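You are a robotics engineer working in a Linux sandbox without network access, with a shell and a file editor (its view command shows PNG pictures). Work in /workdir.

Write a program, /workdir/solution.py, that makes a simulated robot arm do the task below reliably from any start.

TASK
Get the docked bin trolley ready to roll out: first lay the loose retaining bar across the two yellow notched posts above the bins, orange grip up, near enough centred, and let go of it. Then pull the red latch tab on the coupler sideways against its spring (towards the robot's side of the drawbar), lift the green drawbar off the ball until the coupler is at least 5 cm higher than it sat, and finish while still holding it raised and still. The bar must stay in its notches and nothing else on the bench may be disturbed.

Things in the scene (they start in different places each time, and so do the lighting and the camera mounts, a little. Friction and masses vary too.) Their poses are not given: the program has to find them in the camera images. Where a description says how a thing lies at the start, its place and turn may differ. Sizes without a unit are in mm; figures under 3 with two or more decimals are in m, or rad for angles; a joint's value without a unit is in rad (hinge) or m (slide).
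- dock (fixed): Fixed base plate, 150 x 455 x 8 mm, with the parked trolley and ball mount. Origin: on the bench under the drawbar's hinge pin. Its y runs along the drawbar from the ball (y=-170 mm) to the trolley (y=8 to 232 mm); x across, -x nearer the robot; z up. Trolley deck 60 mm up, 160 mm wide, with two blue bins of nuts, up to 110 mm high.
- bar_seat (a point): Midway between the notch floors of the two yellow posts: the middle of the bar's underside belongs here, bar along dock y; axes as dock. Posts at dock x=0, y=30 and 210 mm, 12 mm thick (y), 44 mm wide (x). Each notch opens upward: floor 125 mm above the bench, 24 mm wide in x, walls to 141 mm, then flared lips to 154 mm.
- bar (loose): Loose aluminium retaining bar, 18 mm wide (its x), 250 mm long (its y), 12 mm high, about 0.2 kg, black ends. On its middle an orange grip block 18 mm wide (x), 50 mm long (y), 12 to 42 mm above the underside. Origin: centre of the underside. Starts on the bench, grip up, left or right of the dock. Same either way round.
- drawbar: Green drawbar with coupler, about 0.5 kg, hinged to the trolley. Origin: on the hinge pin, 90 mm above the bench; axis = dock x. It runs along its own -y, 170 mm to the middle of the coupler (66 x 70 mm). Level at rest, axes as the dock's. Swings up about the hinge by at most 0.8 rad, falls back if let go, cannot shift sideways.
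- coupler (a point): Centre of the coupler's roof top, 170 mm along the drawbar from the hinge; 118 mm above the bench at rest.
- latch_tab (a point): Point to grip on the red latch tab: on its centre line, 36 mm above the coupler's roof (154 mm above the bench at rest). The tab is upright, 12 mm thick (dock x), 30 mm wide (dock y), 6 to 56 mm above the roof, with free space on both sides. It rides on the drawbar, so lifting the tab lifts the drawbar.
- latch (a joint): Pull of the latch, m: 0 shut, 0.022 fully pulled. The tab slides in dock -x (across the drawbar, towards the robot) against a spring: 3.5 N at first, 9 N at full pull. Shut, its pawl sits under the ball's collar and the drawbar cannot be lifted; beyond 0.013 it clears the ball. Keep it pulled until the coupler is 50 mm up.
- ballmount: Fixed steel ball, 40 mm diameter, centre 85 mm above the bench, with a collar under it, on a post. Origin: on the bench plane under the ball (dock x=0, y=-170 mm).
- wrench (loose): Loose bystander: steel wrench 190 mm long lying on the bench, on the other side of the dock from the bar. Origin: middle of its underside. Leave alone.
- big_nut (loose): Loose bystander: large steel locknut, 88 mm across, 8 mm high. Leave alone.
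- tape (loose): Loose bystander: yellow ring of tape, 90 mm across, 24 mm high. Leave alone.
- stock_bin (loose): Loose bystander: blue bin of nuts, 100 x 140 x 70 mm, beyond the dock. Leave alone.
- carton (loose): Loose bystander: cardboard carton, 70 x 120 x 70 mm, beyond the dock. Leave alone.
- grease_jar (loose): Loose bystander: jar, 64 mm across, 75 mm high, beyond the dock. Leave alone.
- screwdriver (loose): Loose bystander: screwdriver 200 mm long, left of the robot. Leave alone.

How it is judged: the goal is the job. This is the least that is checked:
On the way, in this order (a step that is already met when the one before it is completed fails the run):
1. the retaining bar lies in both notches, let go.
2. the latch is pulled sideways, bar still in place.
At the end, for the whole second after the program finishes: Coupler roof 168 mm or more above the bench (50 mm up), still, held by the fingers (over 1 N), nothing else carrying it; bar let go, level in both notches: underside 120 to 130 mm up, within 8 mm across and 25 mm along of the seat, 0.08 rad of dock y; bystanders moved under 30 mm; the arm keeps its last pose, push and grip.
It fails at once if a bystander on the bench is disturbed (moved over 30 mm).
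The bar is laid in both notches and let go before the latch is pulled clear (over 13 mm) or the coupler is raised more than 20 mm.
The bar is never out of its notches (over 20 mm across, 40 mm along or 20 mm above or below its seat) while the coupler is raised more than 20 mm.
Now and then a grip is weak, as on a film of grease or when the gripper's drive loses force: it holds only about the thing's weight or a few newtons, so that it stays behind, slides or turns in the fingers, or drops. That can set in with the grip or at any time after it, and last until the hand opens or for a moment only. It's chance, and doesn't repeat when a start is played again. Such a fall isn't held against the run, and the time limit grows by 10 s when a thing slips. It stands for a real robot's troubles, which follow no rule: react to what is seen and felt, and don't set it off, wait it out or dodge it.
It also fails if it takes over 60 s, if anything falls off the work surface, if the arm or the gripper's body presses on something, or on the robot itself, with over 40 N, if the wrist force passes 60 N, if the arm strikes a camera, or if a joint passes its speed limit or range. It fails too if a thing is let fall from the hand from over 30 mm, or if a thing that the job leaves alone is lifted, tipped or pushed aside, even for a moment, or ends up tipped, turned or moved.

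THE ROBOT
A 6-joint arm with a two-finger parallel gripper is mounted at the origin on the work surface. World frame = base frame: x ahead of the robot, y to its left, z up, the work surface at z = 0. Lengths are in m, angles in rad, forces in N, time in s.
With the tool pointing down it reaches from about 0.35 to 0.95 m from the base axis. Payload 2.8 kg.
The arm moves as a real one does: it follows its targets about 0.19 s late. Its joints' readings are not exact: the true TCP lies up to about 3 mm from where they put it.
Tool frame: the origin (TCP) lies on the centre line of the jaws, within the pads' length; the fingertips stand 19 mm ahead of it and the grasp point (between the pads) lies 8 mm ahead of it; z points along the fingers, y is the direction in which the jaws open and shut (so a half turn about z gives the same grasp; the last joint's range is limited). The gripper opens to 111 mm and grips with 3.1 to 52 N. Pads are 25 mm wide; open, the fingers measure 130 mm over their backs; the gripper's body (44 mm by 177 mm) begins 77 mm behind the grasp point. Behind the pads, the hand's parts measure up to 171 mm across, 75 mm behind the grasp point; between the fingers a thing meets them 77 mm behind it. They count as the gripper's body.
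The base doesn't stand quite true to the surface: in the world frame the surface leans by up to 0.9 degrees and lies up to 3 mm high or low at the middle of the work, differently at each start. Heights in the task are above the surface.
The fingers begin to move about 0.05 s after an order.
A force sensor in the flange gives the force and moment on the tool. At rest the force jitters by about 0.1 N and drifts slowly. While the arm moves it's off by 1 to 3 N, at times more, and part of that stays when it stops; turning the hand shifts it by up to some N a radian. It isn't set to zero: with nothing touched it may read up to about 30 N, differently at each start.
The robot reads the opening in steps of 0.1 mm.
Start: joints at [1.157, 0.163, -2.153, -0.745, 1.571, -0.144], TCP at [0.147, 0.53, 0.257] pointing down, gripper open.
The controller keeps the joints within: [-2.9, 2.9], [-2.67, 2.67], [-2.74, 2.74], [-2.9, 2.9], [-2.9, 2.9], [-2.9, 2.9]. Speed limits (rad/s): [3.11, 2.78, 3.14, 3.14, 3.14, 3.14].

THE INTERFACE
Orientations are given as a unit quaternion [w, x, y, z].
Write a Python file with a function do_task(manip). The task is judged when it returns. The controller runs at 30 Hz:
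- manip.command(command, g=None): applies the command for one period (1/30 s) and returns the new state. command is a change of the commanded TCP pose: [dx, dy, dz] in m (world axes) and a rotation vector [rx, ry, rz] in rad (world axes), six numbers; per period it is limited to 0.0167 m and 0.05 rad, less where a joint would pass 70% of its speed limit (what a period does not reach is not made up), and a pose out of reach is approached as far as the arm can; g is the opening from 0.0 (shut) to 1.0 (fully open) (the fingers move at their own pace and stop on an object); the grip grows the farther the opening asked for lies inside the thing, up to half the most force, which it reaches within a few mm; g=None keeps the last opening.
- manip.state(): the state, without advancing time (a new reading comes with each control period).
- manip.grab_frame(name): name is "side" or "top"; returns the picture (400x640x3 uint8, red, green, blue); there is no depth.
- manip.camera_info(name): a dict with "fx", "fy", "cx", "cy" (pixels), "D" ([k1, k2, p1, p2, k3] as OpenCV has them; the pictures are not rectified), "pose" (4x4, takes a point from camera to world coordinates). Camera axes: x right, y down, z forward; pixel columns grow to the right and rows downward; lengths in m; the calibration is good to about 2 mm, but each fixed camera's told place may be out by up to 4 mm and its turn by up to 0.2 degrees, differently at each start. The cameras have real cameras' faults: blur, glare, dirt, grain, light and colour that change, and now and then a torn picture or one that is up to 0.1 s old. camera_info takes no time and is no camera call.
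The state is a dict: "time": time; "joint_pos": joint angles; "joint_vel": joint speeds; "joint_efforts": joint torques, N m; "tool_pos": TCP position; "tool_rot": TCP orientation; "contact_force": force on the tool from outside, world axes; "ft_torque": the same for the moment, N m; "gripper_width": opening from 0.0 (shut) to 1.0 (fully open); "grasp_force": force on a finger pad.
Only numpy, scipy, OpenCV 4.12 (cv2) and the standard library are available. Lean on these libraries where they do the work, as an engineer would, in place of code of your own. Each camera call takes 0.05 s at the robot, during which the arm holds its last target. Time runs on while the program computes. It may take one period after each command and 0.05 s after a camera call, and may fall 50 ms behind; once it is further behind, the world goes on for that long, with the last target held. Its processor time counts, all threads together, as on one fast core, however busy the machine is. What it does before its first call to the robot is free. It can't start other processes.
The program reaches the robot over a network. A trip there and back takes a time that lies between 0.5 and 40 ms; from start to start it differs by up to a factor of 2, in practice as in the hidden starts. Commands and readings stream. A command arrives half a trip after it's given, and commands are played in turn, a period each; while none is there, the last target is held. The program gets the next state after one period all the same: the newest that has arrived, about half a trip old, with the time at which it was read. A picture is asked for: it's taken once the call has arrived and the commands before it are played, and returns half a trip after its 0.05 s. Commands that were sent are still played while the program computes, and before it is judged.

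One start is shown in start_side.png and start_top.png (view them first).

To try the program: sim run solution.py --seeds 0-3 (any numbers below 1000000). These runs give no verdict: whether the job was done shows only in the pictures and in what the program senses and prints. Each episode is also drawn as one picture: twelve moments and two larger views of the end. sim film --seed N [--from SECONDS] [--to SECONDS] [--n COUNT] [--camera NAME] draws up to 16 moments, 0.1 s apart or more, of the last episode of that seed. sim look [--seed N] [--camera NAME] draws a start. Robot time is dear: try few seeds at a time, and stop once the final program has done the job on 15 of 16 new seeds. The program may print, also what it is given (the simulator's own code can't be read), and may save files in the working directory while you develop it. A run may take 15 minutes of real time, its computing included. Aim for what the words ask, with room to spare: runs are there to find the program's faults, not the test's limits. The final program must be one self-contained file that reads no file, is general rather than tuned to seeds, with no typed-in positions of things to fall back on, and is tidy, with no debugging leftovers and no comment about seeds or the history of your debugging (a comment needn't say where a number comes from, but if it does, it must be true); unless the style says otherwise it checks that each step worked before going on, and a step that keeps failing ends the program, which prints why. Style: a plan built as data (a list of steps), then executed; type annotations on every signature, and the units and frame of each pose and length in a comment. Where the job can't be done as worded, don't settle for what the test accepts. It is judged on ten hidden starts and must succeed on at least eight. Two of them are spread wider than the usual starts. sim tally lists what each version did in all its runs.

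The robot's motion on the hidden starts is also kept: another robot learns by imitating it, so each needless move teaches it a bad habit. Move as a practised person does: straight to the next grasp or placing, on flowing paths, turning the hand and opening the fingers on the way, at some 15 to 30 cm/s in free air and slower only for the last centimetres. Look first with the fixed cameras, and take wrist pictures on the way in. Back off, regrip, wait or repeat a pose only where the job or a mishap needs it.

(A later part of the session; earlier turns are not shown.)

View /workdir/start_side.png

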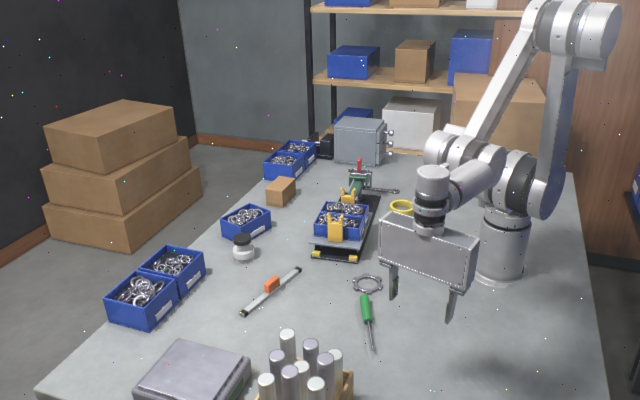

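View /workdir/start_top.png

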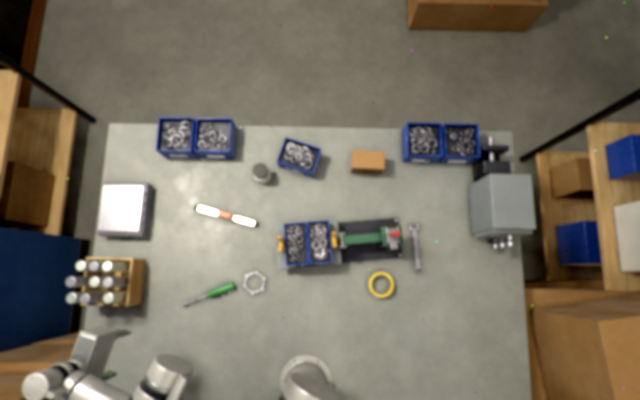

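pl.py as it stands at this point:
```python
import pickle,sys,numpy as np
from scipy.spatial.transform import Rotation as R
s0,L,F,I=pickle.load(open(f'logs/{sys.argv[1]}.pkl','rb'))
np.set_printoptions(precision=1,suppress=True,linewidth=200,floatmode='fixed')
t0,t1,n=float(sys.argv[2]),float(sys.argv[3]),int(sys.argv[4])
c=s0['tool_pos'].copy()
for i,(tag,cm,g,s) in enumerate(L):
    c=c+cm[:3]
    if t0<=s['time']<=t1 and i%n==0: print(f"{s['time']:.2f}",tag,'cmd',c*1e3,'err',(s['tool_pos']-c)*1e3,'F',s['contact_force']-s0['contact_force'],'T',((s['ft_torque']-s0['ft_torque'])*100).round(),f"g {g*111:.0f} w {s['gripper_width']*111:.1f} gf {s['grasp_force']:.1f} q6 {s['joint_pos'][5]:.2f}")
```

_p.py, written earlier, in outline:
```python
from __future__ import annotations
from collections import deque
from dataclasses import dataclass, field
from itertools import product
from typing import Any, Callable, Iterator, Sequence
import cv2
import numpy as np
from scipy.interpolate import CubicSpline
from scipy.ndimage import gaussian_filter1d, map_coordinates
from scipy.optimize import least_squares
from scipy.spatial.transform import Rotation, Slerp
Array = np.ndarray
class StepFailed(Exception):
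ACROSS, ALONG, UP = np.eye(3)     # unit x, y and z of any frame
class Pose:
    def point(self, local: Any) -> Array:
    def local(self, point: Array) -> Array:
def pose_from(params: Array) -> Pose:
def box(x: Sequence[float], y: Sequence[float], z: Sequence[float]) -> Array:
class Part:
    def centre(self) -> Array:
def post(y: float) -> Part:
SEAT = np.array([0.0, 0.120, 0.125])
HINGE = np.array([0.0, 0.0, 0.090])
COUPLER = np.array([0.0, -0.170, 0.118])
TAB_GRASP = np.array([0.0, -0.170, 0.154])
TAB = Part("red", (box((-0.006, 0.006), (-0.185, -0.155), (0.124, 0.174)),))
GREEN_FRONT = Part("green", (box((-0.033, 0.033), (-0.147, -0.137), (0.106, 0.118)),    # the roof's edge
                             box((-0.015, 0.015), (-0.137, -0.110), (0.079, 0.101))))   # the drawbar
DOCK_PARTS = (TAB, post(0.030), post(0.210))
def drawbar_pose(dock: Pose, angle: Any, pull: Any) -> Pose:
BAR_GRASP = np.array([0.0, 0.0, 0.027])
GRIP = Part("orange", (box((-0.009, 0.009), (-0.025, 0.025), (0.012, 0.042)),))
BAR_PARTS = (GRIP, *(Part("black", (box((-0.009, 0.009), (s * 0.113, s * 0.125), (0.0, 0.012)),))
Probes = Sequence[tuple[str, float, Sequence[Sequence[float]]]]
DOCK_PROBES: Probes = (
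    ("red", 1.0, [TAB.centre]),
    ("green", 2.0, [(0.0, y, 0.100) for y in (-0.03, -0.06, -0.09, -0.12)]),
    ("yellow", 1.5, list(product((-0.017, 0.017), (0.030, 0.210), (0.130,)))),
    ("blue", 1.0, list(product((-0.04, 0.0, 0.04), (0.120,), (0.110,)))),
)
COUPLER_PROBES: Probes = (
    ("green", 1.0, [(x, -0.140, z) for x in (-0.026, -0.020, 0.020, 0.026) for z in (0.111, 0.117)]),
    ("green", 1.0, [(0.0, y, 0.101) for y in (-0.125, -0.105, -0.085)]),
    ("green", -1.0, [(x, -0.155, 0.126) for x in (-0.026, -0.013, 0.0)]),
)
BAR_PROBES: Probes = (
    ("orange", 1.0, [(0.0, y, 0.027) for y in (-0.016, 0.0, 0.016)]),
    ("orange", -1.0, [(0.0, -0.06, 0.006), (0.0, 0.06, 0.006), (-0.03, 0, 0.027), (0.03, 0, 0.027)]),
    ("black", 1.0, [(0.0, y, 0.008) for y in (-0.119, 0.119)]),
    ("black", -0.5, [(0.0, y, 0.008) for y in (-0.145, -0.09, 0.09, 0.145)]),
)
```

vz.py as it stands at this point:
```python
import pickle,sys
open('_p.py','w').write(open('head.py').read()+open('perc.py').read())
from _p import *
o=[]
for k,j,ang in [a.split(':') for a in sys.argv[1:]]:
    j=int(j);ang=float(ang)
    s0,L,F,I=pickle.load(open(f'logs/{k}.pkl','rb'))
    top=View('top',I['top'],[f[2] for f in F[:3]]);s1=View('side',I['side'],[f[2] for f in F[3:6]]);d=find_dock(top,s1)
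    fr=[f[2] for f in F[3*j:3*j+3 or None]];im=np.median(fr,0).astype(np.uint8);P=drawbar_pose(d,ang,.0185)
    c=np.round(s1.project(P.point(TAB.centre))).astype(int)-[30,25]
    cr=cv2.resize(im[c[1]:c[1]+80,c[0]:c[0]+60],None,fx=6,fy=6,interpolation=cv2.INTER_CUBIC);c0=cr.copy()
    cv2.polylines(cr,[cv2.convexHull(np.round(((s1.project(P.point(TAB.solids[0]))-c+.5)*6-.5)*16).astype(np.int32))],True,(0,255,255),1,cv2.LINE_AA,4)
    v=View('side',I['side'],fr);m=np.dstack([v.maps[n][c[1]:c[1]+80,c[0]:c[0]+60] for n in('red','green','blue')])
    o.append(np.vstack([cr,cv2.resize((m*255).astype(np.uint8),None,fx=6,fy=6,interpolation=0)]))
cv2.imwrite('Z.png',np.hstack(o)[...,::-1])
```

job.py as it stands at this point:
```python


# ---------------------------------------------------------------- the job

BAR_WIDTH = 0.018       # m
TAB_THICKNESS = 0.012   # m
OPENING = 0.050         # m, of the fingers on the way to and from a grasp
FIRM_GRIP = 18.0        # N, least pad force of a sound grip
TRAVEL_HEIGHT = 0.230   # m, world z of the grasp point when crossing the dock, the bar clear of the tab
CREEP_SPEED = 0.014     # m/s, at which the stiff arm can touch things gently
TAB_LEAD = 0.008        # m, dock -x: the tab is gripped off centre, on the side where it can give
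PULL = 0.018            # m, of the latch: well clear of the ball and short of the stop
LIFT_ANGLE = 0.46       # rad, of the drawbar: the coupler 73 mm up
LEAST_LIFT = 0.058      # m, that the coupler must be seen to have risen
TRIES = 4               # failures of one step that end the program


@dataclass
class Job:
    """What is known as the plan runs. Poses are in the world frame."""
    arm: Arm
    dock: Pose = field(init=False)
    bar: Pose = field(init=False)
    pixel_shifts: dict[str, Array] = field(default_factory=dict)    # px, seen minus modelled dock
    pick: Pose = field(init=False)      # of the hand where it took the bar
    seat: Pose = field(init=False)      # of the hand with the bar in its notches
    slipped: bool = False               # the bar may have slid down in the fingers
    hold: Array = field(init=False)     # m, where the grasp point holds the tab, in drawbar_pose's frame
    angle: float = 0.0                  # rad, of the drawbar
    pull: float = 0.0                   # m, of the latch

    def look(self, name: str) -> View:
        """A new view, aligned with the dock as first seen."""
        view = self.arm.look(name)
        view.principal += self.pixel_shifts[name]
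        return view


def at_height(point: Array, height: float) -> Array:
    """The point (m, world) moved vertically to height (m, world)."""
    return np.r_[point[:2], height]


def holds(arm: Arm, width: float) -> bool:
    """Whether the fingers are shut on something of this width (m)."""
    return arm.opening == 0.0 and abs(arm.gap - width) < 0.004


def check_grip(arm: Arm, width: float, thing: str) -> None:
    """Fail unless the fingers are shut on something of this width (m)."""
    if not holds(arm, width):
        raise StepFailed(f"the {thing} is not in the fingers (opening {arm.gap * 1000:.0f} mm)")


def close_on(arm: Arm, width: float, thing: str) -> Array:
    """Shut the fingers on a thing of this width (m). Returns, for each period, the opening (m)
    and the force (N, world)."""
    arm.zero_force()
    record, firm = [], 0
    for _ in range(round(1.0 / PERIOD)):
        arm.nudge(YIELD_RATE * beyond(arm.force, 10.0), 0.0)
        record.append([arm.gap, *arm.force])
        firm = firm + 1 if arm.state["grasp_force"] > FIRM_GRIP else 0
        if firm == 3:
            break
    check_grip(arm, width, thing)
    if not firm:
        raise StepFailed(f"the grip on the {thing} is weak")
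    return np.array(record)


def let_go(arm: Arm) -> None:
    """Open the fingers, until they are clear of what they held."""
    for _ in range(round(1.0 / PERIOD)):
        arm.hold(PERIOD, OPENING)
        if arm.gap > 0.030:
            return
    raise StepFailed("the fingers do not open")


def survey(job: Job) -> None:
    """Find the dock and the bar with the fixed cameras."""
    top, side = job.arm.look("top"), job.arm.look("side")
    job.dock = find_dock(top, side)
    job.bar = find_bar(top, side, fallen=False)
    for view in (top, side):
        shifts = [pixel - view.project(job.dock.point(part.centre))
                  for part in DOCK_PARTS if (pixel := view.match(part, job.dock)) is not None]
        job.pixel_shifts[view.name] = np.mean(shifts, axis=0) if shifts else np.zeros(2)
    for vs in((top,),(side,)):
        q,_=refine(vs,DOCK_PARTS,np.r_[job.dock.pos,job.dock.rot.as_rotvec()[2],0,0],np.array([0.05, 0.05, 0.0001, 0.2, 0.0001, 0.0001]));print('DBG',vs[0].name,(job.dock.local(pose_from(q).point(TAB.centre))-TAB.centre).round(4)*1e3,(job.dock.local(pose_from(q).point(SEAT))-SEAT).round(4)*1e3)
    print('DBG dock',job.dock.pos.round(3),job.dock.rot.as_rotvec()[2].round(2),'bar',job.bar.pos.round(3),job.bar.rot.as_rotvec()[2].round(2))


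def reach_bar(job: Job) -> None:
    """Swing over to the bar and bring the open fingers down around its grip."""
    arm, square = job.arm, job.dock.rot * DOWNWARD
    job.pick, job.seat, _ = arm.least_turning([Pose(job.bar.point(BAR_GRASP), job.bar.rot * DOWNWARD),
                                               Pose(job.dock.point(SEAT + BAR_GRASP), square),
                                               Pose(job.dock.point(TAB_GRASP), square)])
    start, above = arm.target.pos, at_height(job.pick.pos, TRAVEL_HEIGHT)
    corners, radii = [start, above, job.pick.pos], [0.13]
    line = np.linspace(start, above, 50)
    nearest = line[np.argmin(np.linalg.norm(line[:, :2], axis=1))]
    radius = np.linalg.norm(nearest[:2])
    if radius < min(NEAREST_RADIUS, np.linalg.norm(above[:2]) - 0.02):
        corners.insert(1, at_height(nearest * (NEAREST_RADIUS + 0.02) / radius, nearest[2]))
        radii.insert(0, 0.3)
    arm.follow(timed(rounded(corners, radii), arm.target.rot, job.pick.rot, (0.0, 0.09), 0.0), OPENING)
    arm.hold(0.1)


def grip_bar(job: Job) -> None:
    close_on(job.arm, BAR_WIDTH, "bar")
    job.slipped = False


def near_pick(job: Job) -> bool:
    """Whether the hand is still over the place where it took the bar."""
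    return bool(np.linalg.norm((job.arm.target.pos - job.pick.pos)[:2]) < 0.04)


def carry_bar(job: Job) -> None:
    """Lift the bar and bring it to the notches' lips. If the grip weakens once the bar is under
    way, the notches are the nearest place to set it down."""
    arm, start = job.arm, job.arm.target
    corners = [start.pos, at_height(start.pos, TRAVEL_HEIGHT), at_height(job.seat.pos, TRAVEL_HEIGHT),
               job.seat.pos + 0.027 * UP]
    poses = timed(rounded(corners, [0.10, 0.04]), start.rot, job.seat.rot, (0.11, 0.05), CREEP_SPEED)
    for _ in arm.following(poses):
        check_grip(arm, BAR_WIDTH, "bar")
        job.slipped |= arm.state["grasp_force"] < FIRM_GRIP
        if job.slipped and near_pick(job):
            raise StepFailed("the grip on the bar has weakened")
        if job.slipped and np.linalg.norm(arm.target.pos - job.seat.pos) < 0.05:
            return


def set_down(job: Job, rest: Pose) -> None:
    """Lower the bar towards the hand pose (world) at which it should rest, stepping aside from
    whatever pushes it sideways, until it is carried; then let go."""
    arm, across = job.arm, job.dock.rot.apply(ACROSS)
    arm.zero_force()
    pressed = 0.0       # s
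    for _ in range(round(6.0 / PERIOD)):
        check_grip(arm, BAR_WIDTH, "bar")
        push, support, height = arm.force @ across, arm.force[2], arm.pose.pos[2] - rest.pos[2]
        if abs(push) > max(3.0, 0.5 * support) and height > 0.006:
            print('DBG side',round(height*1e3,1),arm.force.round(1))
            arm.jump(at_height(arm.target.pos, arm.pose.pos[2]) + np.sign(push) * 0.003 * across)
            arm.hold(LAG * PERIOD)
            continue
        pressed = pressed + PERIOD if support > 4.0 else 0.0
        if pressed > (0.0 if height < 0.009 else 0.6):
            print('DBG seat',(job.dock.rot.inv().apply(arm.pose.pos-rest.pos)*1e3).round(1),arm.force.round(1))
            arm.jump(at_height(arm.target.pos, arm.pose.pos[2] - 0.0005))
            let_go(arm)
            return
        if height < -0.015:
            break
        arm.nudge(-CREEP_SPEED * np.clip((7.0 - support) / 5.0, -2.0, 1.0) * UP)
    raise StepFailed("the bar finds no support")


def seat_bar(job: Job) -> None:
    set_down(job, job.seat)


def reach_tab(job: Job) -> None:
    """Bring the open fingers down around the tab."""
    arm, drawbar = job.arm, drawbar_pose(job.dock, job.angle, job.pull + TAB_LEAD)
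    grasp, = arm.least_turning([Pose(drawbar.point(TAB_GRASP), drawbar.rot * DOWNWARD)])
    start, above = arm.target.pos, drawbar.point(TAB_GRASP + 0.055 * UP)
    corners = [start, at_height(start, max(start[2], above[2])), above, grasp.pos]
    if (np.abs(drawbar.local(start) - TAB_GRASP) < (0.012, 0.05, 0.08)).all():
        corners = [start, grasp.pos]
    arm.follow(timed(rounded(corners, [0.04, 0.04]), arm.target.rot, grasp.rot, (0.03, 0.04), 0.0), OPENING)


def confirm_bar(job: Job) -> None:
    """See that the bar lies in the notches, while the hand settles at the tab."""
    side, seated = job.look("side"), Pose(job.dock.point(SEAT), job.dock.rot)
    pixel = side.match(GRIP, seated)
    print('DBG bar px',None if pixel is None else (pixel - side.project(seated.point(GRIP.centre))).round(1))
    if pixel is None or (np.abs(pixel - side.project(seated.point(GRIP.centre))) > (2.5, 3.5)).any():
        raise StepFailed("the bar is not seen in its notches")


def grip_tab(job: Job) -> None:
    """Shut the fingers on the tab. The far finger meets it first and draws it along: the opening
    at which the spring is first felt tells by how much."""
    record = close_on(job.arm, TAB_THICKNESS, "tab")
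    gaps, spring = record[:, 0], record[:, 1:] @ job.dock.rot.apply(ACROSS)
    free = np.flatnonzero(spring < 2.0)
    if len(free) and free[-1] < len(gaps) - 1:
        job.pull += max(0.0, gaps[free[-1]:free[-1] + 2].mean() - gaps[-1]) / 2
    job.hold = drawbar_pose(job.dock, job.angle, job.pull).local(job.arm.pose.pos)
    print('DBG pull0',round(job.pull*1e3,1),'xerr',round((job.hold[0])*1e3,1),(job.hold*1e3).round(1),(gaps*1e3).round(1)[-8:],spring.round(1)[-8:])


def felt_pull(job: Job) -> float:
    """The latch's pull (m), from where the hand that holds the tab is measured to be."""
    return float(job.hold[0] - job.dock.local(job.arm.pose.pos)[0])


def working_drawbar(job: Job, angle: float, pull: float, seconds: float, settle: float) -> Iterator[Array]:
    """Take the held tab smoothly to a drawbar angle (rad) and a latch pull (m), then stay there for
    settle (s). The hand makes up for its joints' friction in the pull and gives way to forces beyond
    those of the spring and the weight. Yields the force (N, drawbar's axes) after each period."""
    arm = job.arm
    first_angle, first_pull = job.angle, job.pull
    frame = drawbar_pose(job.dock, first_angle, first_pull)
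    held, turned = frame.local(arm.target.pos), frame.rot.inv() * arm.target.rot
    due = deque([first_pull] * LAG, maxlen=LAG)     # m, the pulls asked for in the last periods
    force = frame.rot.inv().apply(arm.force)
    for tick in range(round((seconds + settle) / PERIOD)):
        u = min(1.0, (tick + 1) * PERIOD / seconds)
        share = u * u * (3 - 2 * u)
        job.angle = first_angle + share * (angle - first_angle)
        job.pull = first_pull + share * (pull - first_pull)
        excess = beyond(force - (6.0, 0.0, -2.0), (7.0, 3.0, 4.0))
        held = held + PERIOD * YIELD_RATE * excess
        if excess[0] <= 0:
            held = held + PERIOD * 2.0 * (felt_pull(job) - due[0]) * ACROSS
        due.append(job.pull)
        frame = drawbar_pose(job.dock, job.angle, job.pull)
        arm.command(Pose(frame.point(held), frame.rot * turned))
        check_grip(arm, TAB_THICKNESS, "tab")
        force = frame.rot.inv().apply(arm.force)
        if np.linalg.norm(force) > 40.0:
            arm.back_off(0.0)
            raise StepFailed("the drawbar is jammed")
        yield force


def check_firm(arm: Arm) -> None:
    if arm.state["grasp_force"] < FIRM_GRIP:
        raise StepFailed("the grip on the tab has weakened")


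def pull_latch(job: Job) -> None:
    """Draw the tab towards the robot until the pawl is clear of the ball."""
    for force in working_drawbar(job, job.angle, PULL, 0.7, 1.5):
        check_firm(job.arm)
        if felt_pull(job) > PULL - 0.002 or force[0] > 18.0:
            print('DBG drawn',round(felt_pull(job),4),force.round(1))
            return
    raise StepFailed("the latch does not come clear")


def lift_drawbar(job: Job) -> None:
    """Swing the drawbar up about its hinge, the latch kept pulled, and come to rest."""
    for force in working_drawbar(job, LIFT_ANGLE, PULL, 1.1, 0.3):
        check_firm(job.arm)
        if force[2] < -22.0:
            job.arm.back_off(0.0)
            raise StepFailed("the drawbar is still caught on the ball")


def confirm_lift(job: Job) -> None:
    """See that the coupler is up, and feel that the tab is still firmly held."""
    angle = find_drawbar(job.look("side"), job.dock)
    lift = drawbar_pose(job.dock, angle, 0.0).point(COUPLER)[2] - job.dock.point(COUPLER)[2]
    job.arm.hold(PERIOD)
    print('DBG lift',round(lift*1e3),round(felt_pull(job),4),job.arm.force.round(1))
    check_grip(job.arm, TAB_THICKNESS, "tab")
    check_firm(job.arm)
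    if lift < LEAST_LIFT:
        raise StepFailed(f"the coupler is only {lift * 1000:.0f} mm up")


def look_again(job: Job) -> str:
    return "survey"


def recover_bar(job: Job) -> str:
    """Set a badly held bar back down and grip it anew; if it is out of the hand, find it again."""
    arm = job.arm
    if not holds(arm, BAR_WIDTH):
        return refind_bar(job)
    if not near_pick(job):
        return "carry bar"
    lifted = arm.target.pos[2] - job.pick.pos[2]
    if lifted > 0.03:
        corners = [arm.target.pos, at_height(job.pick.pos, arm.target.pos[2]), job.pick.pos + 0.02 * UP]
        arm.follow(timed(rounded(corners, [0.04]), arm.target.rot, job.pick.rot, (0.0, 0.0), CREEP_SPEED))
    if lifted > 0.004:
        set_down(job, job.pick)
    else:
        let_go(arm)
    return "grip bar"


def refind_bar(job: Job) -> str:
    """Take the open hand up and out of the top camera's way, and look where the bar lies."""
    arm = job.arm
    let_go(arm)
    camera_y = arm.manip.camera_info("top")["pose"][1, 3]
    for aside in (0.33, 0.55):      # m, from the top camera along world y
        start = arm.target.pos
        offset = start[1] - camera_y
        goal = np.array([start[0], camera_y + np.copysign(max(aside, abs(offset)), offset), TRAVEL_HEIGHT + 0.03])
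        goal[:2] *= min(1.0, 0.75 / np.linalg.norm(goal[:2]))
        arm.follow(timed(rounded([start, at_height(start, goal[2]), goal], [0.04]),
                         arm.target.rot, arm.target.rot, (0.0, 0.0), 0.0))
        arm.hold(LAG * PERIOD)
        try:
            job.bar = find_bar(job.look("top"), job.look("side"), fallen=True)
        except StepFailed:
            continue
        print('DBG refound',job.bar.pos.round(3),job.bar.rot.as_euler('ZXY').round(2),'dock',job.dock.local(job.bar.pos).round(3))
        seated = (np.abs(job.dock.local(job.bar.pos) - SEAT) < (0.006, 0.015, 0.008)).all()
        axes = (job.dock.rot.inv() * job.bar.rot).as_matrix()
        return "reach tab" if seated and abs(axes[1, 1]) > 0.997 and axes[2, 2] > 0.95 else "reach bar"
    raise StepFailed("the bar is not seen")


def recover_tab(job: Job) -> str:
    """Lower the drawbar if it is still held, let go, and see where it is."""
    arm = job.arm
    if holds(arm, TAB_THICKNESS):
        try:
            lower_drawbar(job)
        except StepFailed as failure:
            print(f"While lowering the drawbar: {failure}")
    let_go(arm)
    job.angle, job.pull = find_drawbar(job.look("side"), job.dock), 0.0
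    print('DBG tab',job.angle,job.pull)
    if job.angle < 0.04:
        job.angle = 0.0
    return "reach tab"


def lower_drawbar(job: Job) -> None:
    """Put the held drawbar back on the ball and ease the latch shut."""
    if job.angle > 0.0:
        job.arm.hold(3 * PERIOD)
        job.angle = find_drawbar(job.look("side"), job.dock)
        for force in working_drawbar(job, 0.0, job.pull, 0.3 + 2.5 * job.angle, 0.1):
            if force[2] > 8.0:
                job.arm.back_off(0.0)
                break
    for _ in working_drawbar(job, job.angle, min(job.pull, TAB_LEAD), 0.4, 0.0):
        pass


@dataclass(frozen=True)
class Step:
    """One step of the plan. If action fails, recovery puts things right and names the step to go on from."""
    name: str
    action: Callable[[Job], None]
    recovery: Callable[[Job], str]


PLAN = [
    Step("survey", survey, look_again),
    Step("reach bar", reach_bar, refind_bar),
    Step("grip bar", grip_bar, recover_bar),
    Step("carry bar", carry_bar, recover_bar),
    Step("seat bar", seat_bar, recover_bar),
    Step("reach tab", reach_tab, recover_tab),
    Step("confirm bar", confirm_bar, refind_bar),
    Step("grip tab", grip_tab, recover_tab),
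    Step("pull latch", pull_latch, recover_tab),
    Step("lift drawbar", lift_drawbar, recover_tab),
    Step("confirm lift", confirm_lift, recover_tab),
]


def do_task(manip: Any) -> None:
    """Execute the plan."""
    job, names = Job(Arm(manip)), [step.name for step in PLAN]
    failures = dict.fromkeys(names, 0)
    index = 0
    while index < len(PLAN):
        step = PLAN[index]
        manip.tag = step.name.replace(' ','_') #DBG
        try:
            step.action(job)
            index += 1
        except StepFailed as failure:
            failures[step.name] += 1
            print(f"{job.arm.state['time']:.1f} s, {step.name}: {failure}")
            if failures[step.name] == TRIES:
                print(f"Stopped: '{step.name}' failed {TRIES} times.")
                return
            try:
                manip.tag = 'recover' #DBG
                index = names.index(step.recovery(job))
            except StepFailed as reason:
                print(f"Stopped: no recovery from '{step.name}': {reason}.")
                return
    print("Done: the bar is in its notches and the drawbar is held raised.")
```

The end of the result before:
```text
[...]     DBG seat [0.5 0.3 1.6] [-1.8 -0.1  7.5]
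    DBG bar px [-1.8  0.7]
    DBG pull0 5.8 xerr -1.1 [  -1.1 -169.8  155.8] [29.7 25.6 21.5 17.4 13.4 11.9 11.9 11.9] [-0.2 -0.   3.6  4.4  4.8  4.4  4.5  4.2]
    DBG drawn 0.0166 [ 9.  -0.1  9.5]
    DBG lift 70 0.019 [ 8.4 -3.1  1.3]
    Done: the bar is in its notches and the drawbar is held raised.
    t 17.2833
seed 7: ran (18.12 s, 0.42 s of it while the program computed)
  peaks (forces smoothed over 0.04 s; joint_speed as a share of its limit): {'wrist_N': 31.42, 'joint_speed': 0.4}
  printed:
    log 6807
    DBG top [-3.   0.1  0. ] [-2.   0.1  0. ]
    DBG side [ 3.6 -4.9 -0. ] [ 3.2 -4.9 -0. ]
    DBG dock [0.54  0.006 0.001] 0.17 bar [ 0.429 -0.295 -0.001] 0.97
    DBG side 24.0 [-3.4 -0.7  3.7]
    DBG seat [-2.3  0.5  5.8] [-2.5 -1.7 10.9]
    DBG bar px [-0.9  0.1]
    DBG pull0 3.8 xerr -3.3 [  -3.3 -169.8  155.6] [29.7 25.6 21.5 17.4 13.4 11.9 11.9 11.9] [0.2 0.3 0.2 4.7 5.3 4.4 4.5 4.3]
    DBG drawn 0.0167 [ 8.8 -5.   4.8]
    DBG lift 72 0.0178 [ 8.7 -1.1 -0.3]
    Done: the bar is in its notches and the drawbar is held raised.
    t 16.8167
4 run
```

```bash
cd /workdir; python3 pl.py 4720 10.2 11.8 1 | cut -c1-130; python3 pl.py 3958 9 12 3 | cut -c1-130; cat > vg.py <<'E'
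import pickle,sys
open('_p.py','w').write(open('head.py').read()+open('perc.py').read())
from _p import *
o=[]
for k in sys.argv[1:]:
    s0,L,F,I=pickle.load(open(f'logs/{k}.pkl','rb'))
    top=View('top',I['top'],[f[2] for f in F[:3]]);s1=View('side',I['side'],[f[2] for f in F[3:6]]);d=find_dock(top,s1)
    st=[l[3] for l in L if l[0]=='glance'][-1];P=Pose(st['tool_pos']-[0,0,.035],d.rot);row=[]
    for v,fr in((s1,F[6:9]),(top,F[9:12])):
        v.principal+=np.mean([m-v.project(d.point(p.centre)) for p in DOCK_PARTS if (m:=v.match(p,d)) is not None],0)
        im=fr[0][2]
        c=np.round(v.project(P.pos)).astype(int)-[50,35]
        cr=cv2.resize(im[c[1]:c[1]+70,c[0]:c[0]+100],None,fx=8,fy=8,interpolation=cv2.INTER_CUBIC)
        for p in BAR_PARTS: cv2.polylines(cr,[cv2.convexHull(np.round(((v.project(P.point(p.solids[0]))-c+.5)*8-.5)*16).astype(np.int32))],True,(0,255,255),1,cv2.LINE_AA,4)
        row.append(cr)
    o.append(np.hstack(row))
cv2.imwrite('Z.png',np.vstack(o)[...,::-1])
E
python3 vg.py 3958 5301 6807
```

View /workdir/Z.png

```text
10.21 seat cmd [479.7   3.7 162.6] err [0.1 0.1 3.1] F [-0.6 -0.2 -2.0] T [ 5.0 14.0  6.0] g 0 w 17.9 gf 26.0 q6 -1.52
10.24 seat cmd [479.7   3.7 162.2] err [0.1 0.1 3.0] F [-0.8 -0.5 -1.8] T [ 7.0 18.0  7.0] g 0 w 17.9 gf 26.0 q6 -1.52
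10.28 seat cmd [479.7   3.7 161.7] err [0.0 0.1 3.0] F [-0.9 -0.0 -2.3] T [ 9.0 23.0 10.0] g 0 w 17.9 gf 26.0 q6 -1.52
10.31 seat cmd [479.7   3.7 161.2] err [0.0 0.1 3.0] F [-0.5 -0.2 -2.0] T [ 7.0 20.0  8.0] g 0 w 17.9 gf 26.0 q6 -1.52
10.34 seat cmd [479.7   3.7 160.8] err [0.0 0.1 3.0] F [-1.0  0.1 -1.6] T [ 8.0 22.0 10.0] g 0 w 17.9 gf 26.0 q6 -1.52
10.38 seat cmd [479.7   3.7 160.3] err [0.0 0.1 3.0] F [-1.3 -0.1 -1.7] T [ 9.0 25.0 10.0] g 0 w 17.9 gf 26.0 q6 -1.52
10.41 seat cmd [479.7   3.7 159.8] err [0.1 0.1 3.0] F [-1.2  0.1 -1.5] T [ 9.0 25.0 10.0] g 0 w 17.9 gf 26.0 q6 -1.52
10.44 seat cmd [479.7   3.7 159.4] err [0.1 0.1 3.0] F [-0.8 -0.1 -1.7] T [ 9.0 28.0 12.0] g 0 w 17.9 gf 26.0 q6 -1.52
10.47 seat cmd [479.7   3.7 158.9] err [0.1 0.1 3.0] F [-1.5 -0.1 -2.2] T [10.0 29.0 12.0] g 0 w 17.9 gf 26.0 q6 -1.52
10.51 seat cmd [479.7   3.7 158.4] err [0.1 0.1 3.0] F [-1.5  0.0 -1.7] T [11.0 30.0 13.0] g 0 w 17.9 gf 26.0 q6 -1.52
10.54 seat cmd [479.7   3.7 158.0] err [0.1 0.1 3.0] F [-1.6 -0.0 -1.7] T [11.0 31.0 13.0] g 0 w 17.9 gf 26.0 q6 -1.52
10.57 seat cmd [479.7   3.7 157.5] err [0.1 0.1 3.0] F [-1.5 -0.1 -1.8] T [12.0 33.0 14.0] g 0 w 17.9 gf 26.0 q6 -1.52
10.61 seat cmd [479.7   3.7 157.0] err [0.1 0.1 3.0] F [-1.6 -0.2 -1.8] T [12.0 34.0 14.0] g 0 w 17.9 gf 26.0 q6 -1.52
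10.64 seat cmd [479.7   3.7 156.6] err [0.1 0.1 3.0] F [-1.4  0.1 -1.7] T [12.0 36.0 16.0] g 0 w 17.9 gf 26.0 q6 -1.52
10.68 seat cmd [479.7   3.7 156.1] err [0.1 0.1 3.0] F [-1.1  0.7 -1.5] T [12.0 37.0 16.0] g 0 w 17.9 gf 26.0 q6 -1.52
10.71 seat cmd [479.7   3.7 155.6] err [0.1 0.1 3.0] F [-0.9  0.7 -1.6] T [11.0 38.0 18.0] g 0 w 17.9 gf 26.0 q6 -1.52
10.74 seat cmd [479.7   3.7 155.2] err [0.1 0.1 3.1] F [-2.3 -0.3  0.1] T [13.0 49.0 20.0] g 0 w 17.9 gf 26.0 q6 -1.52
10.78 seat cmd [479.7   3.7 154.7] err [0.3 0.0 3.4] F [-25.5   2.3  30.8] T [ 63.0 532.0  21.0] g 0 w 17.9 gf 26.1 q6 -1.52
10.81 seat cmd [479.7   3.7 157.6] err [ 0.4 -0.0  0.4] F [-40.7   5.4  51.6] T [125.0 854.0  12.0] g 0 w 18.0 gf 26.2 q6 -1.52
10.84 seat cmd [479.7   3.7 157.6] err [0.4 0.0 0.4] F [-42.3   5.1  54.1] T [132.0 882.0  11.0] g 50 w 18.0 gf 26.3 q6 -1.52
9.08 carry_bar cmd [567.9 189.1 189.4] err [ 2.4 -0.6  9.2] F [ 0.0 -0.2 -2.1] T [ 1.0 -0.0  0.0] g 0 w 17.9 gf 25.9 q6 -1.33
9.18 carry_bar cmd [567.9 189.1 187.5] err [ 1.5 -0.2  6.8] F [ 0.2 -0.4 -1.8] T [-2.0  3.0  0.0] g 0 w 17.9 gf 25.9 q6 -1.33
9.28 seat_bar cmd [567.9 189.1 187.0] err [1.1 0.1 4.3] F [-0.2 -0.5 -1.8] T [-3.0  5.0  0.0] g 0 w 17.9 gf 25.9 q6 -1.33
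9.38 seat_bar cmd [567.9 189.1 187.0] err [0.7 0.3 2.3] F [-0.3 -0.4 -1.9] T [-3.0  5.0  1.0] g 0 w 17.9 gf 25.9 q6 -1.33
9.80 glance cmd [567.9 189.1 187.0] err [0.3 0.5 0.9] F [ 0.1 -0.5 -1.8] T [-1.0  2.0  1.0] g 0 w 17.9 gf 25.9 q6 -1.33
9.90 seat cmd [567.9 189.1 185.6] err [0.3 0.5 2.2] F [-0.1 -0.2 -1.8] T [-1.0  2.0  0.0] g 0 w 17.9 gf 25.9 q6 -1.33
10.00 seat cmd [567.9 189.1 184.2] err [0.3 0.5 3.0] F [ 0.1 -0.5 -2.0] T [-2.0  1.0  1.0] g 0 w 17.9 gf 25.9 q6 -1.33
10.10 seat cmd [567.9 189.1 182.8] err [0.2 0.5 3.1] F [ 0.2 -0.2 -2.2] T [-1.0 -0.0  1.0] g 0 w 17.9 gf 25.9 q6 -1.33
10.20 seat cmd [567.9 189.1 181.4] err [0.1 0.5 3.0] F [ 0.2 -0.4 -2.4] T [-1.0  1.0  1.0] g 0 w 17.9 gf 25.9 q6 -1.33
10.30 seat cmd [567.9 189.1 180.0] err [0.1 0.5 2.9] F [ 0.3 -0.6 -2.7] T [-2.0 -0.0  2.0] g 0 w 17.9 gf 25.9 q6 -1.33
10.40 seat cmd [567.9 189.1 178.6] err [0.4 0.5 3.3] F [-0.4 -1.1  1.5] T [20.0  5.0  2.0] g 0 w 17.9 gf 25.9 q6 -1.33
10.50 seat cmd [567.9 189.1 177.8] err [0.6 0.6 3.0] F [-1.9 -0.8  3.3] T [18.0 36.0 -9.0] g 0 w 17.9 gf 26.0 q6 -1.33
10.60 seat cmd [567.9 189.1 177.3] err [0.5 0.5 2.4] F [-1.3 -1.7  3.0] T [13.0 20.0 -7.0] g 0 w 17.9 gf 26.0 q6 -1.33
10.70 seat cmd [567.9 189.1 176.8] err [0.5 0.5 2.1] F [-0.7 -2.0  3.3] T [13.0  6.0 -5.0] g 0 w 17.9 gf 26.0 q6 -1.33
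10.80 seat cmd [567.9 189.1 176.3] err [0.5 0.5 1.9] F [-0.2 -1.8  3.5] T [11.0 -0.0 -4.0] g 0 w 17.9 gf 26.0 q6 -1.33
10.90 seat cmd [567.9 189.1 175.2] err [-0.4  0.3  1.4] F [-0.4 -0.5 -1.8] T [-2.0  4.0  1.0] g 0 w 17.9 gf 26.0 q6 -1.33
11.00 seat cmd [567.9 189.1 173.8] err [-0.3  0.3  2.1] F [ 0.1 -0.4 -2.2] T [-1.0  2.0  1.0] g 0 w 17.9 gf 26.0 q6 -1.33
11.10 seat cmd [567.9 189.1 172.4] err [-0.0  0.4  2.7] F [ 0.2 -0.3 -2.2] T [-1.0  1.0  1.0] g 0 w 17.9 gf 26.0 q6 -1.33
11.20 seat cmd [567.9 189.1 171.0] err [-0.0  0.4  2.8] F [ 0.0 -0.4 -2.3] T [-1.0  6.0  3.0] g 0 w 17.9 gf 26.0 q6 -1.33
11.30 seat cmd [567.9 189.1 169.6] err [0.0 0.4 2.9] F [-0.5 -0.0 -2.1] T [ 2.0 10.0  4.0] g 0 w 17.9 gf 26.0 q6 -1.33
11.40 seat cmd [567.9 189.1 168.2] err [0.0 0.4 2.9] F [-0.8  0.2 -1.9] T [-3.0 22.0  7.0] g 0 w 17.9 gf 26.0 q6 -1.33
11.50 seat cmd [564.9 189.3 170.7] err [ 3.2  0.2 -0.6] F [-1.6  0.7  2.0] T [-20.0  35.0  12.0] g 0 w 17.9 gf 26.0 q6 -1.33
11.60 seat cmd [564.9 189.3 170.7] err [ 2.2 -0.2 -1.5] F [0.5 0.6 2.2] T [-34.0 -14.0   7.0] g 0 w 17.9 gf 26.0 q6 -1.33
11.70 seat cmd [564.9 189.3 167.9] err [ 0.7 -0.1  0.2] F [ 0.8 -0.2  2.2] T [-44.0 -14.0   7.0] g 0 w 17.9 gf 26.0 q6 -1.33
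11.80 seat cmd [564.9 189.3 167.9] err [-0.3  0.2 -0.5] F [-0.9 -0.8  0.1] T [-2.0  6.0  0.0] g 50 w 20.5 gf 0.0 q6 -1.33
11.90 seat cmd [564.9 189.3 167.9] err [-0.3  0.3 -0.3] F [-0.3 -0.8  0.1] T [-2.0  3.0 -0.0] g 50 w 31.2 gf 0.0 q6 -1.33
12.00 reach_tab cmd [564.9 189.3 170.8] err [-0.1  0.3 -3.1] F [-0.2 -0.5  0.1] T [-0.0  3.0 -1.0] g 50 w 43.4 gf 0.0 q6 -1.33
```

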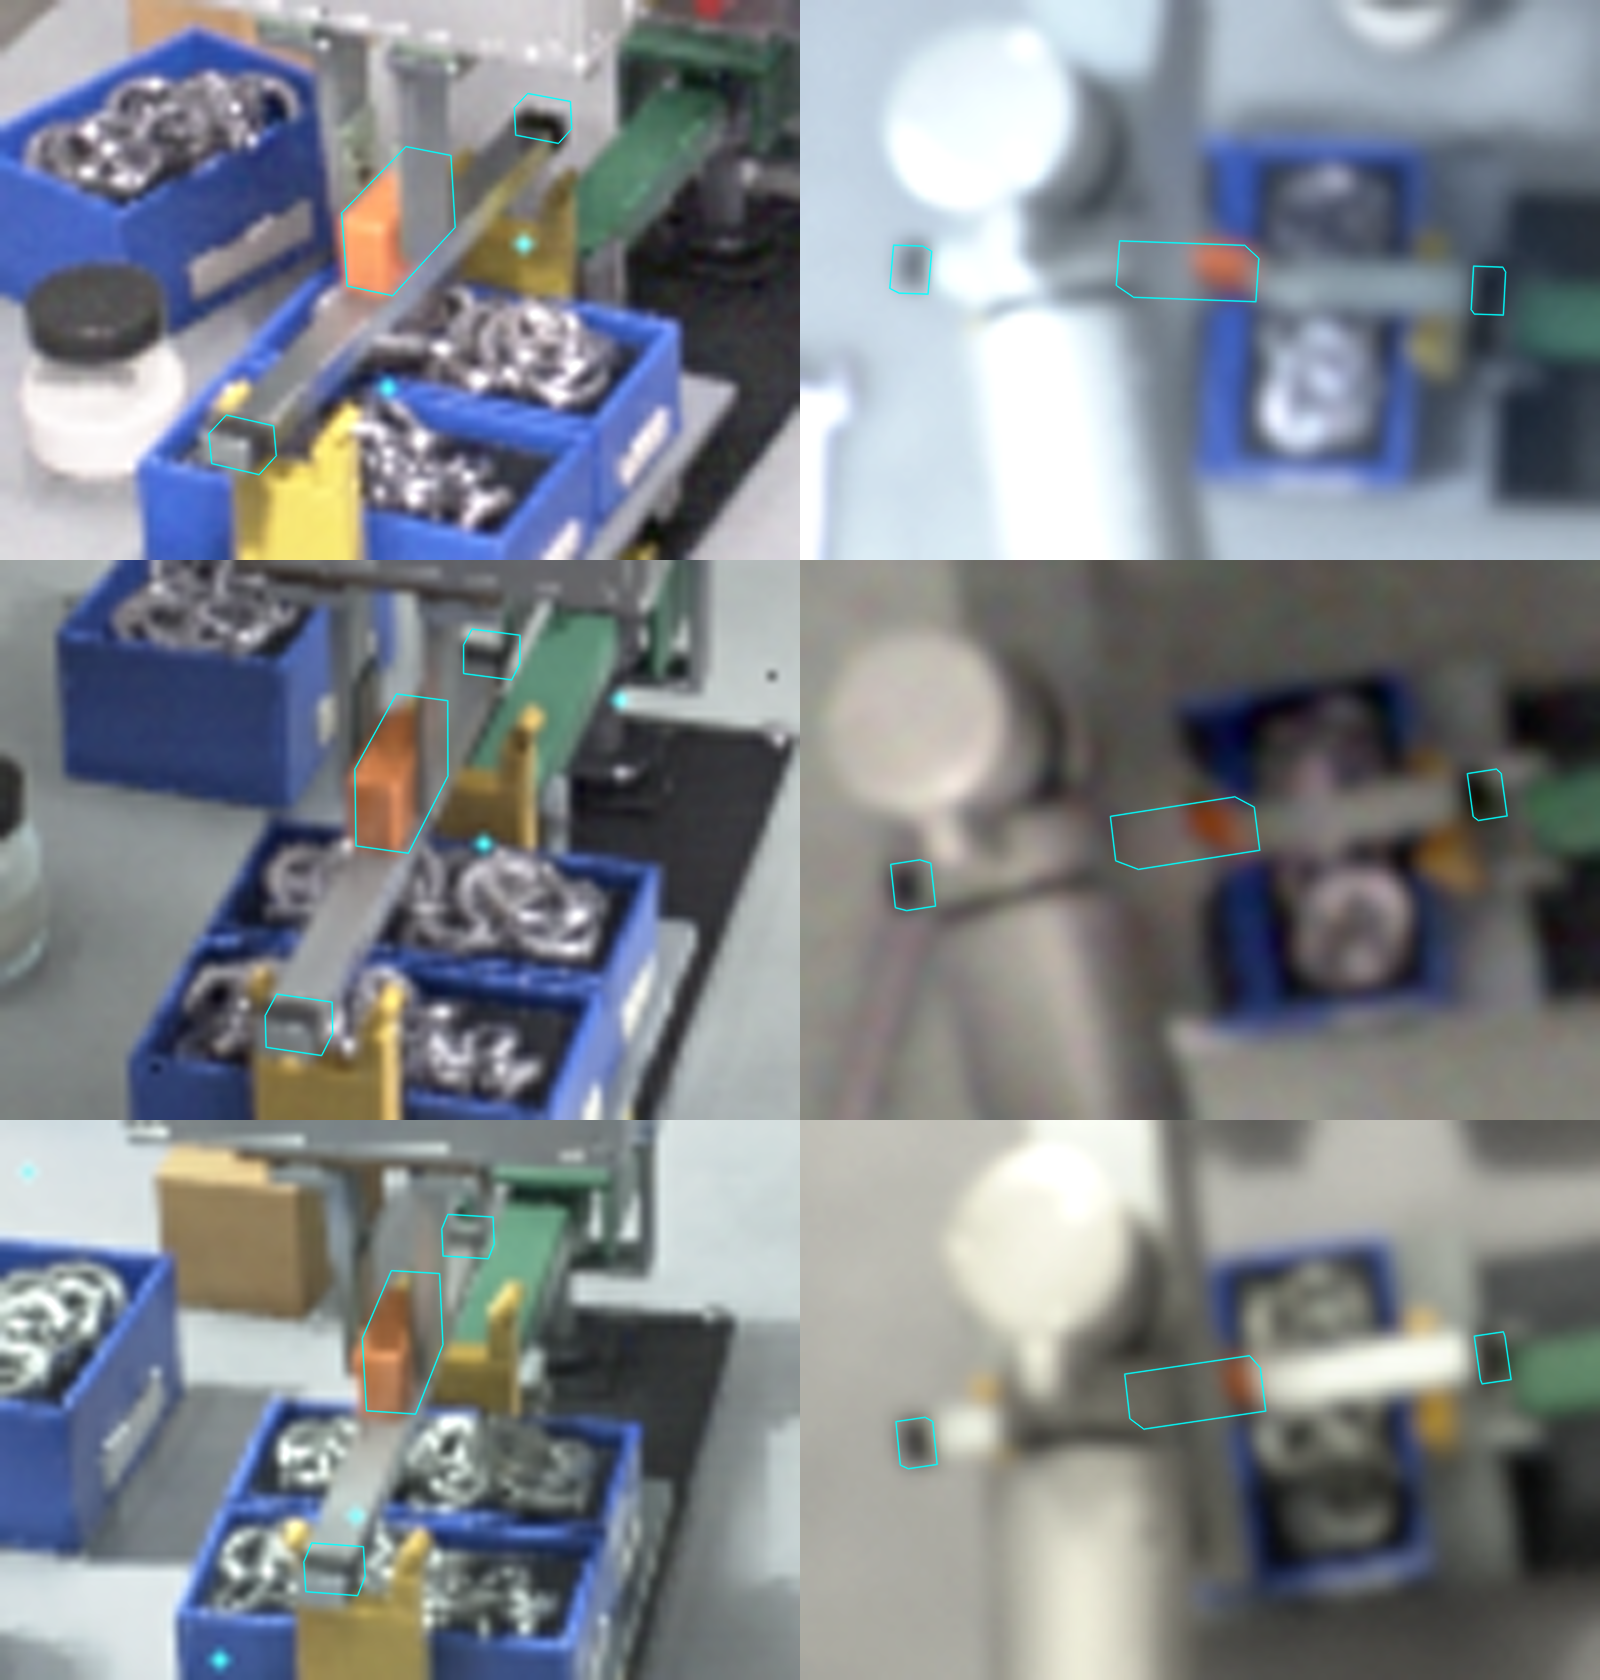

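```bash
cd /workdir; python3 - <<'E'
s=open('job.py').read()
s=s.replace("return arm.opening == 0.0 and","return arm.opening < width and")
s=s.replace("TAB_LEAD = 0.008 ","TAB_LEAD = 0.005 ").replace("CREEP_SPEED = 0.014 ","CREEP_SPEED = 0.020 ")
s=s.replace("TAB_LEAD =","LIGHT_SQUEEZE = 0.0008  # m, of the opening inside the bar: a grip in which the bar can give\nAIM_BIAS = -0.0025      # m, dock x: uncorrected, the hand arrives too far out on average\nTAB_LEAD =",1)
s=s.replace('''    slipped: bool''','''    aim: float = AIM_BIAS               # m, dock x: added to the hand's goals on the dock
    slipped: bool''')
s=s.replace("job.dock.point(SEAT + BAR_GRASP), square","job.dock.point(SEAT + BAR_GRASP + job.aim * ACROSS), square")
s=s.replace("job.angle, job.pull + TAB_LEAD)","job.angle, job.pull + TAB_LEAD - job.aim)")
s=s.replace('''    """Lower the bar towards the hand pose (world) at which it should rest, stepping aside from
    whatever pushes it sideways, until it is carried; then let go."""''','''    """Lower the bar in a light grip towards the hand pose (world) at which it should rest, stepping
    aside from whatever pushes it sideways, until it is carried; then let go."""''')
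s=s.replace("    pressed = 0.0       # s\n","    arm.opening = min(arm.gap, BAR_WIDTH) - LIGHT_SQUEEZE\n    pressed = 0.0       # s\n")
s=s.replace("""    set_down(job, job.seat)
""",'''    """Lay the bar in the notches. Where they took it tells how far off the aim was."""
    set_down(job, job.seat)
    job.aim = float(job.dock.local(job.arm.target.pos)[0])
''')
s=s.replace("*1e3).round(1),arm.force.round(1))\n            arm.jump(at_height(arm.target.pos, arm.pose.pos[2] - ","*1e3).round(1),arm.force.round(1),round(arm.state['grasp_force'],1))\n            arm.jump(at_height(arm.target.pos, arm.pose.pos[2] - ")
i=s.index("    for vs in((top");j=s.index("    print('DBG dock'");s=s[:i]+s[j:]
s=s.replace(",(job.hold*1e3).round(1),(gaps*1e3).round(1)[-8:],spring.round(1)[-8:])",")")
open('job.py','w').write(s)
E
cat head.py perc.py mot.py job.py log.py > dev.py; sim run dev.py --seeds 2,8,9 | grep -v picture;python3 pl.py 4720 6.1 9 2 | cut -c1-130
```

```text
seed 2: stopped at 7.89 s: the force at the wrist passed 60 N (7.89 s, 0.12 s of it while the program computed)
  peaks (forces smoothed over 0.04 s; joint_speed as a share of its limit): {'wrist_N': 60.69, 'joint_speed': 0.22}
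  printed:
    log 4720
    DBG dock [ 0.461 -0.115 -0.001] -0.21 bar [0.533 0.369 0.   ] 2.88
    DBG side 20.2 [-5.3  0.6  5.9]
    DBG side 14.4 [-43.3   5.3  56. ]
seed 8: ran (17.49 s, 0.09 s of it while the program computed)
  peaks (forces smoothed over 0.04 s; joint_speed as a share of its limit): {'wrist_N': 25.49, 'joint_speed': 0.38}
  printed:
    log 6506
    DBG dock [0.552 0.113 0.   ] -0.19 bar [ 0.553 -0.287  0.   ] 0.79
    DBG seat [0.4 0.4 0.8] [-2.5 -0.2  9. ] 26.0
    DBG bar px [-1.2  0.5]
    DBG pull0 5.3 xerr -1.4
    DBG drawn 0.0168 [8.  3.6 4.2]
    15.3 s, confirm lift: the coupler is not seen
    While lowering the drawbar: the coupler is not seen
    Stopped: no recovery from 'confirm lift': the coupler is not seen.
    t 16.1917
seed 9: ran (2.87 s, 0.28 s of it while the program computed)
  peaks (forces smoothed over 0.04 s; joint_speed as a share of its limit): {'wrist_N': 0.02, 'joint_speed': 0.0}
  printed:
    log 9642
    0.0 s, survey: the bar is not seen
    0.0 s, survey: the bar is not seen
    0.0 s, survey: the bar is not seen
    0.0 s, survey: the bar is not seen
    Stopped: 'survey' failed 4 times.
    t 1.5667
3 run
6.13 carry_bar cmd [483.1   3.0 197.5] err [ 4.6  7.0 25.2] F [-0.0 -0.9 -1.8] T [-4.0  0.0 -0.0] g 0 w 17.9 gf 26.0 q6 -1.51
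6.20 carry_bar cmd [483.1   3.0 193.7] err [ 3.8  4.2 21.1] F [ 0.8 -0.2 -2.3] T [-2.0  2.0  0.0] g 0 w 17.9 gf 26.0 q6 -1.52
6.27 carry_bar cmd [483.1   3.0 190.7] err [ 3.3  2.8 17.3] F [ 0.2 -1.4 -2.5] T [ 0.0  2.0 -0.0] g 0 w 17.9 gf 26.0 q6 -1.52
6.33 carry_bar cmd [483.1   3.0 188.5] err [ 3.0  2.1 14.3] F [ 0.6 -0.2 -2.4] T [1.0 0.0 0.0] g 0 w 17.9 gf 26.0 q6 -1.52
6.40 carry_bar cmd [483.1   3.0 186.7] err [ 2.6  1.6 11.7] F [-0.2 -0.2 -1.9] T [ 0.0 -1.0  0.0] g 0 w 17.9 gf 26.0 q6 -1.52
6.47 seat_bar cmd [483.1   3.0 185.3] err [1.9 1.3 9.2] F [-0.3  0.2 -2.0] T [ 2.0  0.0 -1.0] g 17 w 17.9 gf 26.0 q6 -1.52
6.53 seat_bar cmd [483.1   3.0 184.0] err [1.4 1.1 7.3] F [ 0.8 -0.5 -1.8] T [ 1.0 -1.0 -1.0] g 17 w 17.9 gf 26.0 q6 -1.52
6.60 seat_bar cmd [483.1   3.0 182.7] err [1.1 0.8 6.2] F [-0.5 -0.5 -2.2] T [ 1.0 -1.0 -1.0] g 17 w 17.9 gf 26.0 q6 -1.52
6.67 seat_bar cmd [483.1   3.0 181.3] err [0.8 0.7 5.6] F [-0.2 -0.3 -2.1] T [ 0.0 -1.0 -0.0] g 17 w 17.9 gf 26.0 q6 -1.52
6.73 seat_bar cmd [483.1   3.0 180.0] err [0.7 0.5 5.3] F [ 0.7 -0.1 -2.2] T [1.0 1.0 0.0] g 17 w 17.9 gf 26.0 q6 -1.52
6.80 seat_bar cmd [483.1   3.0 178.7] err [0.6 0.5 5.1] F [ 0.9 -0.1 -2.2] T [2.0 0.0 0.0] g 17 w 17.9 gf 26.0 q6 -1.52
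6.87 seat_bar cmd [483.1   3.0 177.3] err [0.5 0.4 4.9] F [ 0.4 -0.0 -1.3] T [ 1.0 -1.0  1.0] g 17 w 17.9 gf 26.0 q6 -1.52
6.93 seat_bar cmd [483.1   3.0 176.0] err [0.4 0.4 4.7] F [ 0.1 -0.0 -1.5] T [ 1.0 -1.0 -0.0] g 17 w 17.9 gf 26.0 q6 -1.52
7.00 seat_bar cmd [483.1   3.0 174.7] err [0.3 0.4 4.5] F [-5.0  0.4  3.8] T [ 30.0 108.0  19.0] g 17 w 17.9 gf 26.0 q6 -1.52
7.07 seat_bar cmd [480.2   3.6 179.2] err [ 2.7  0.1 -1.6] F [-16.4   3.0  15.1] T [ 81.0 345.0  14.0] g 17 w 17.9 gf 26.0 q6 -1.5
7.13 seat_bar cmd [480.2   3.6 179.2] err [ 1.6  0.2 -2.6] F [-2.5  0.4  0.6] T [25.0 54.0 17.0] g 17 w 17.9 gf 26.0 q6 -1.52
7.20 seat_bar cmd [480.2   3.6 179.2] err [ 1.0  0.3 -3.0] F [-1.1  0.0 -0.7] T [12.0 14.0  7.0] g 17 w 17.9 gf 26.0 q6 -1.52
7.27 seat_bar cmd [480.2   3.6 178.5] err [ 0.7  0.4 -2.2] F [-0.4 -0.0 -1.8] T [ 1.0 -1.0 -0.0] g 17 w 17.9 gf 26.0 q6 -1.52
7.33 seat_bar cmd [480.2   3.6 177.2] err [ 0.7  0.4 -0.1] F [-0.2  0.2 -2.4] T [ 2.0 -0.0 -0.0] g 17 w 17.9 gf 26.0 q6 -1.52
7.40 seat_bar cmd [480.2   3.6 175.8] err [0.5 0.4 1.7] F [-0.0  0.3 -1.8] T [ 0.0 -1.0  1.0] g 17 w 17.9 gf 26.0 q6 -1.52
7.47 seat_bar cmd [480.2   3.6 174.5] err [-0.1  0.5  2.7] F [ 0.1  0.2 -2.1] T [ 2.0 -1.0  1.0] g 17 w 17.9 gf 26.0 q6 -1.52
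7.53 seat_bar cmd [480.2   3.6 173.2] err [-0.2  0.5  4.2] F [ 0.1 -0.3 -2.3] T [ 2.0  2.0 -1.0] g 17 w 17.9 gf 26.0 q6 -1.52
7.60 seat_bar cmd [480.2   3.6 171.8] err [0.5 0.4 6.3] F [ 0.0 -0.1 -1.7] T [ 1.0 -1.0 -1.0] g 17 w 17.9 gf 26.0 q6 -1.52
7.67 seat_bar cmd [480.2   3.6 170.5] err [0.9 0.3 7.2] F [ 0.2 -0.1 -2.0] T [ 1.0 -0.0 -0.0] g 17 w 17.9 gf 26.0 q6 -1.52
7.73 seat_bar cmd [480.2   3.6 169.2] err [0.8 0.4 6.7] F [-2.2  0.3  0.2] T [24.0 46.0 15.0] g 17 w 17.9 gf 26.0 q6 -1.52
7.80 seat_bar cmd [480.2   3.6 167.9] err [0.6 0.4 5.9] F [-10.8   1.4  20.9] T [ 40.0 210.0  16.0] g 17 w 17.9 gf 26.0 q6 -1.52
7.87 seat_bar cmd [477.2   4.2 173.4] err [ 4.0 -0.2 -0.6] F [-40.1   7.8  53.2] T [162.0 818.0   6.0] g 17 w 17.9 gf 26.1 q6 -1.5
```

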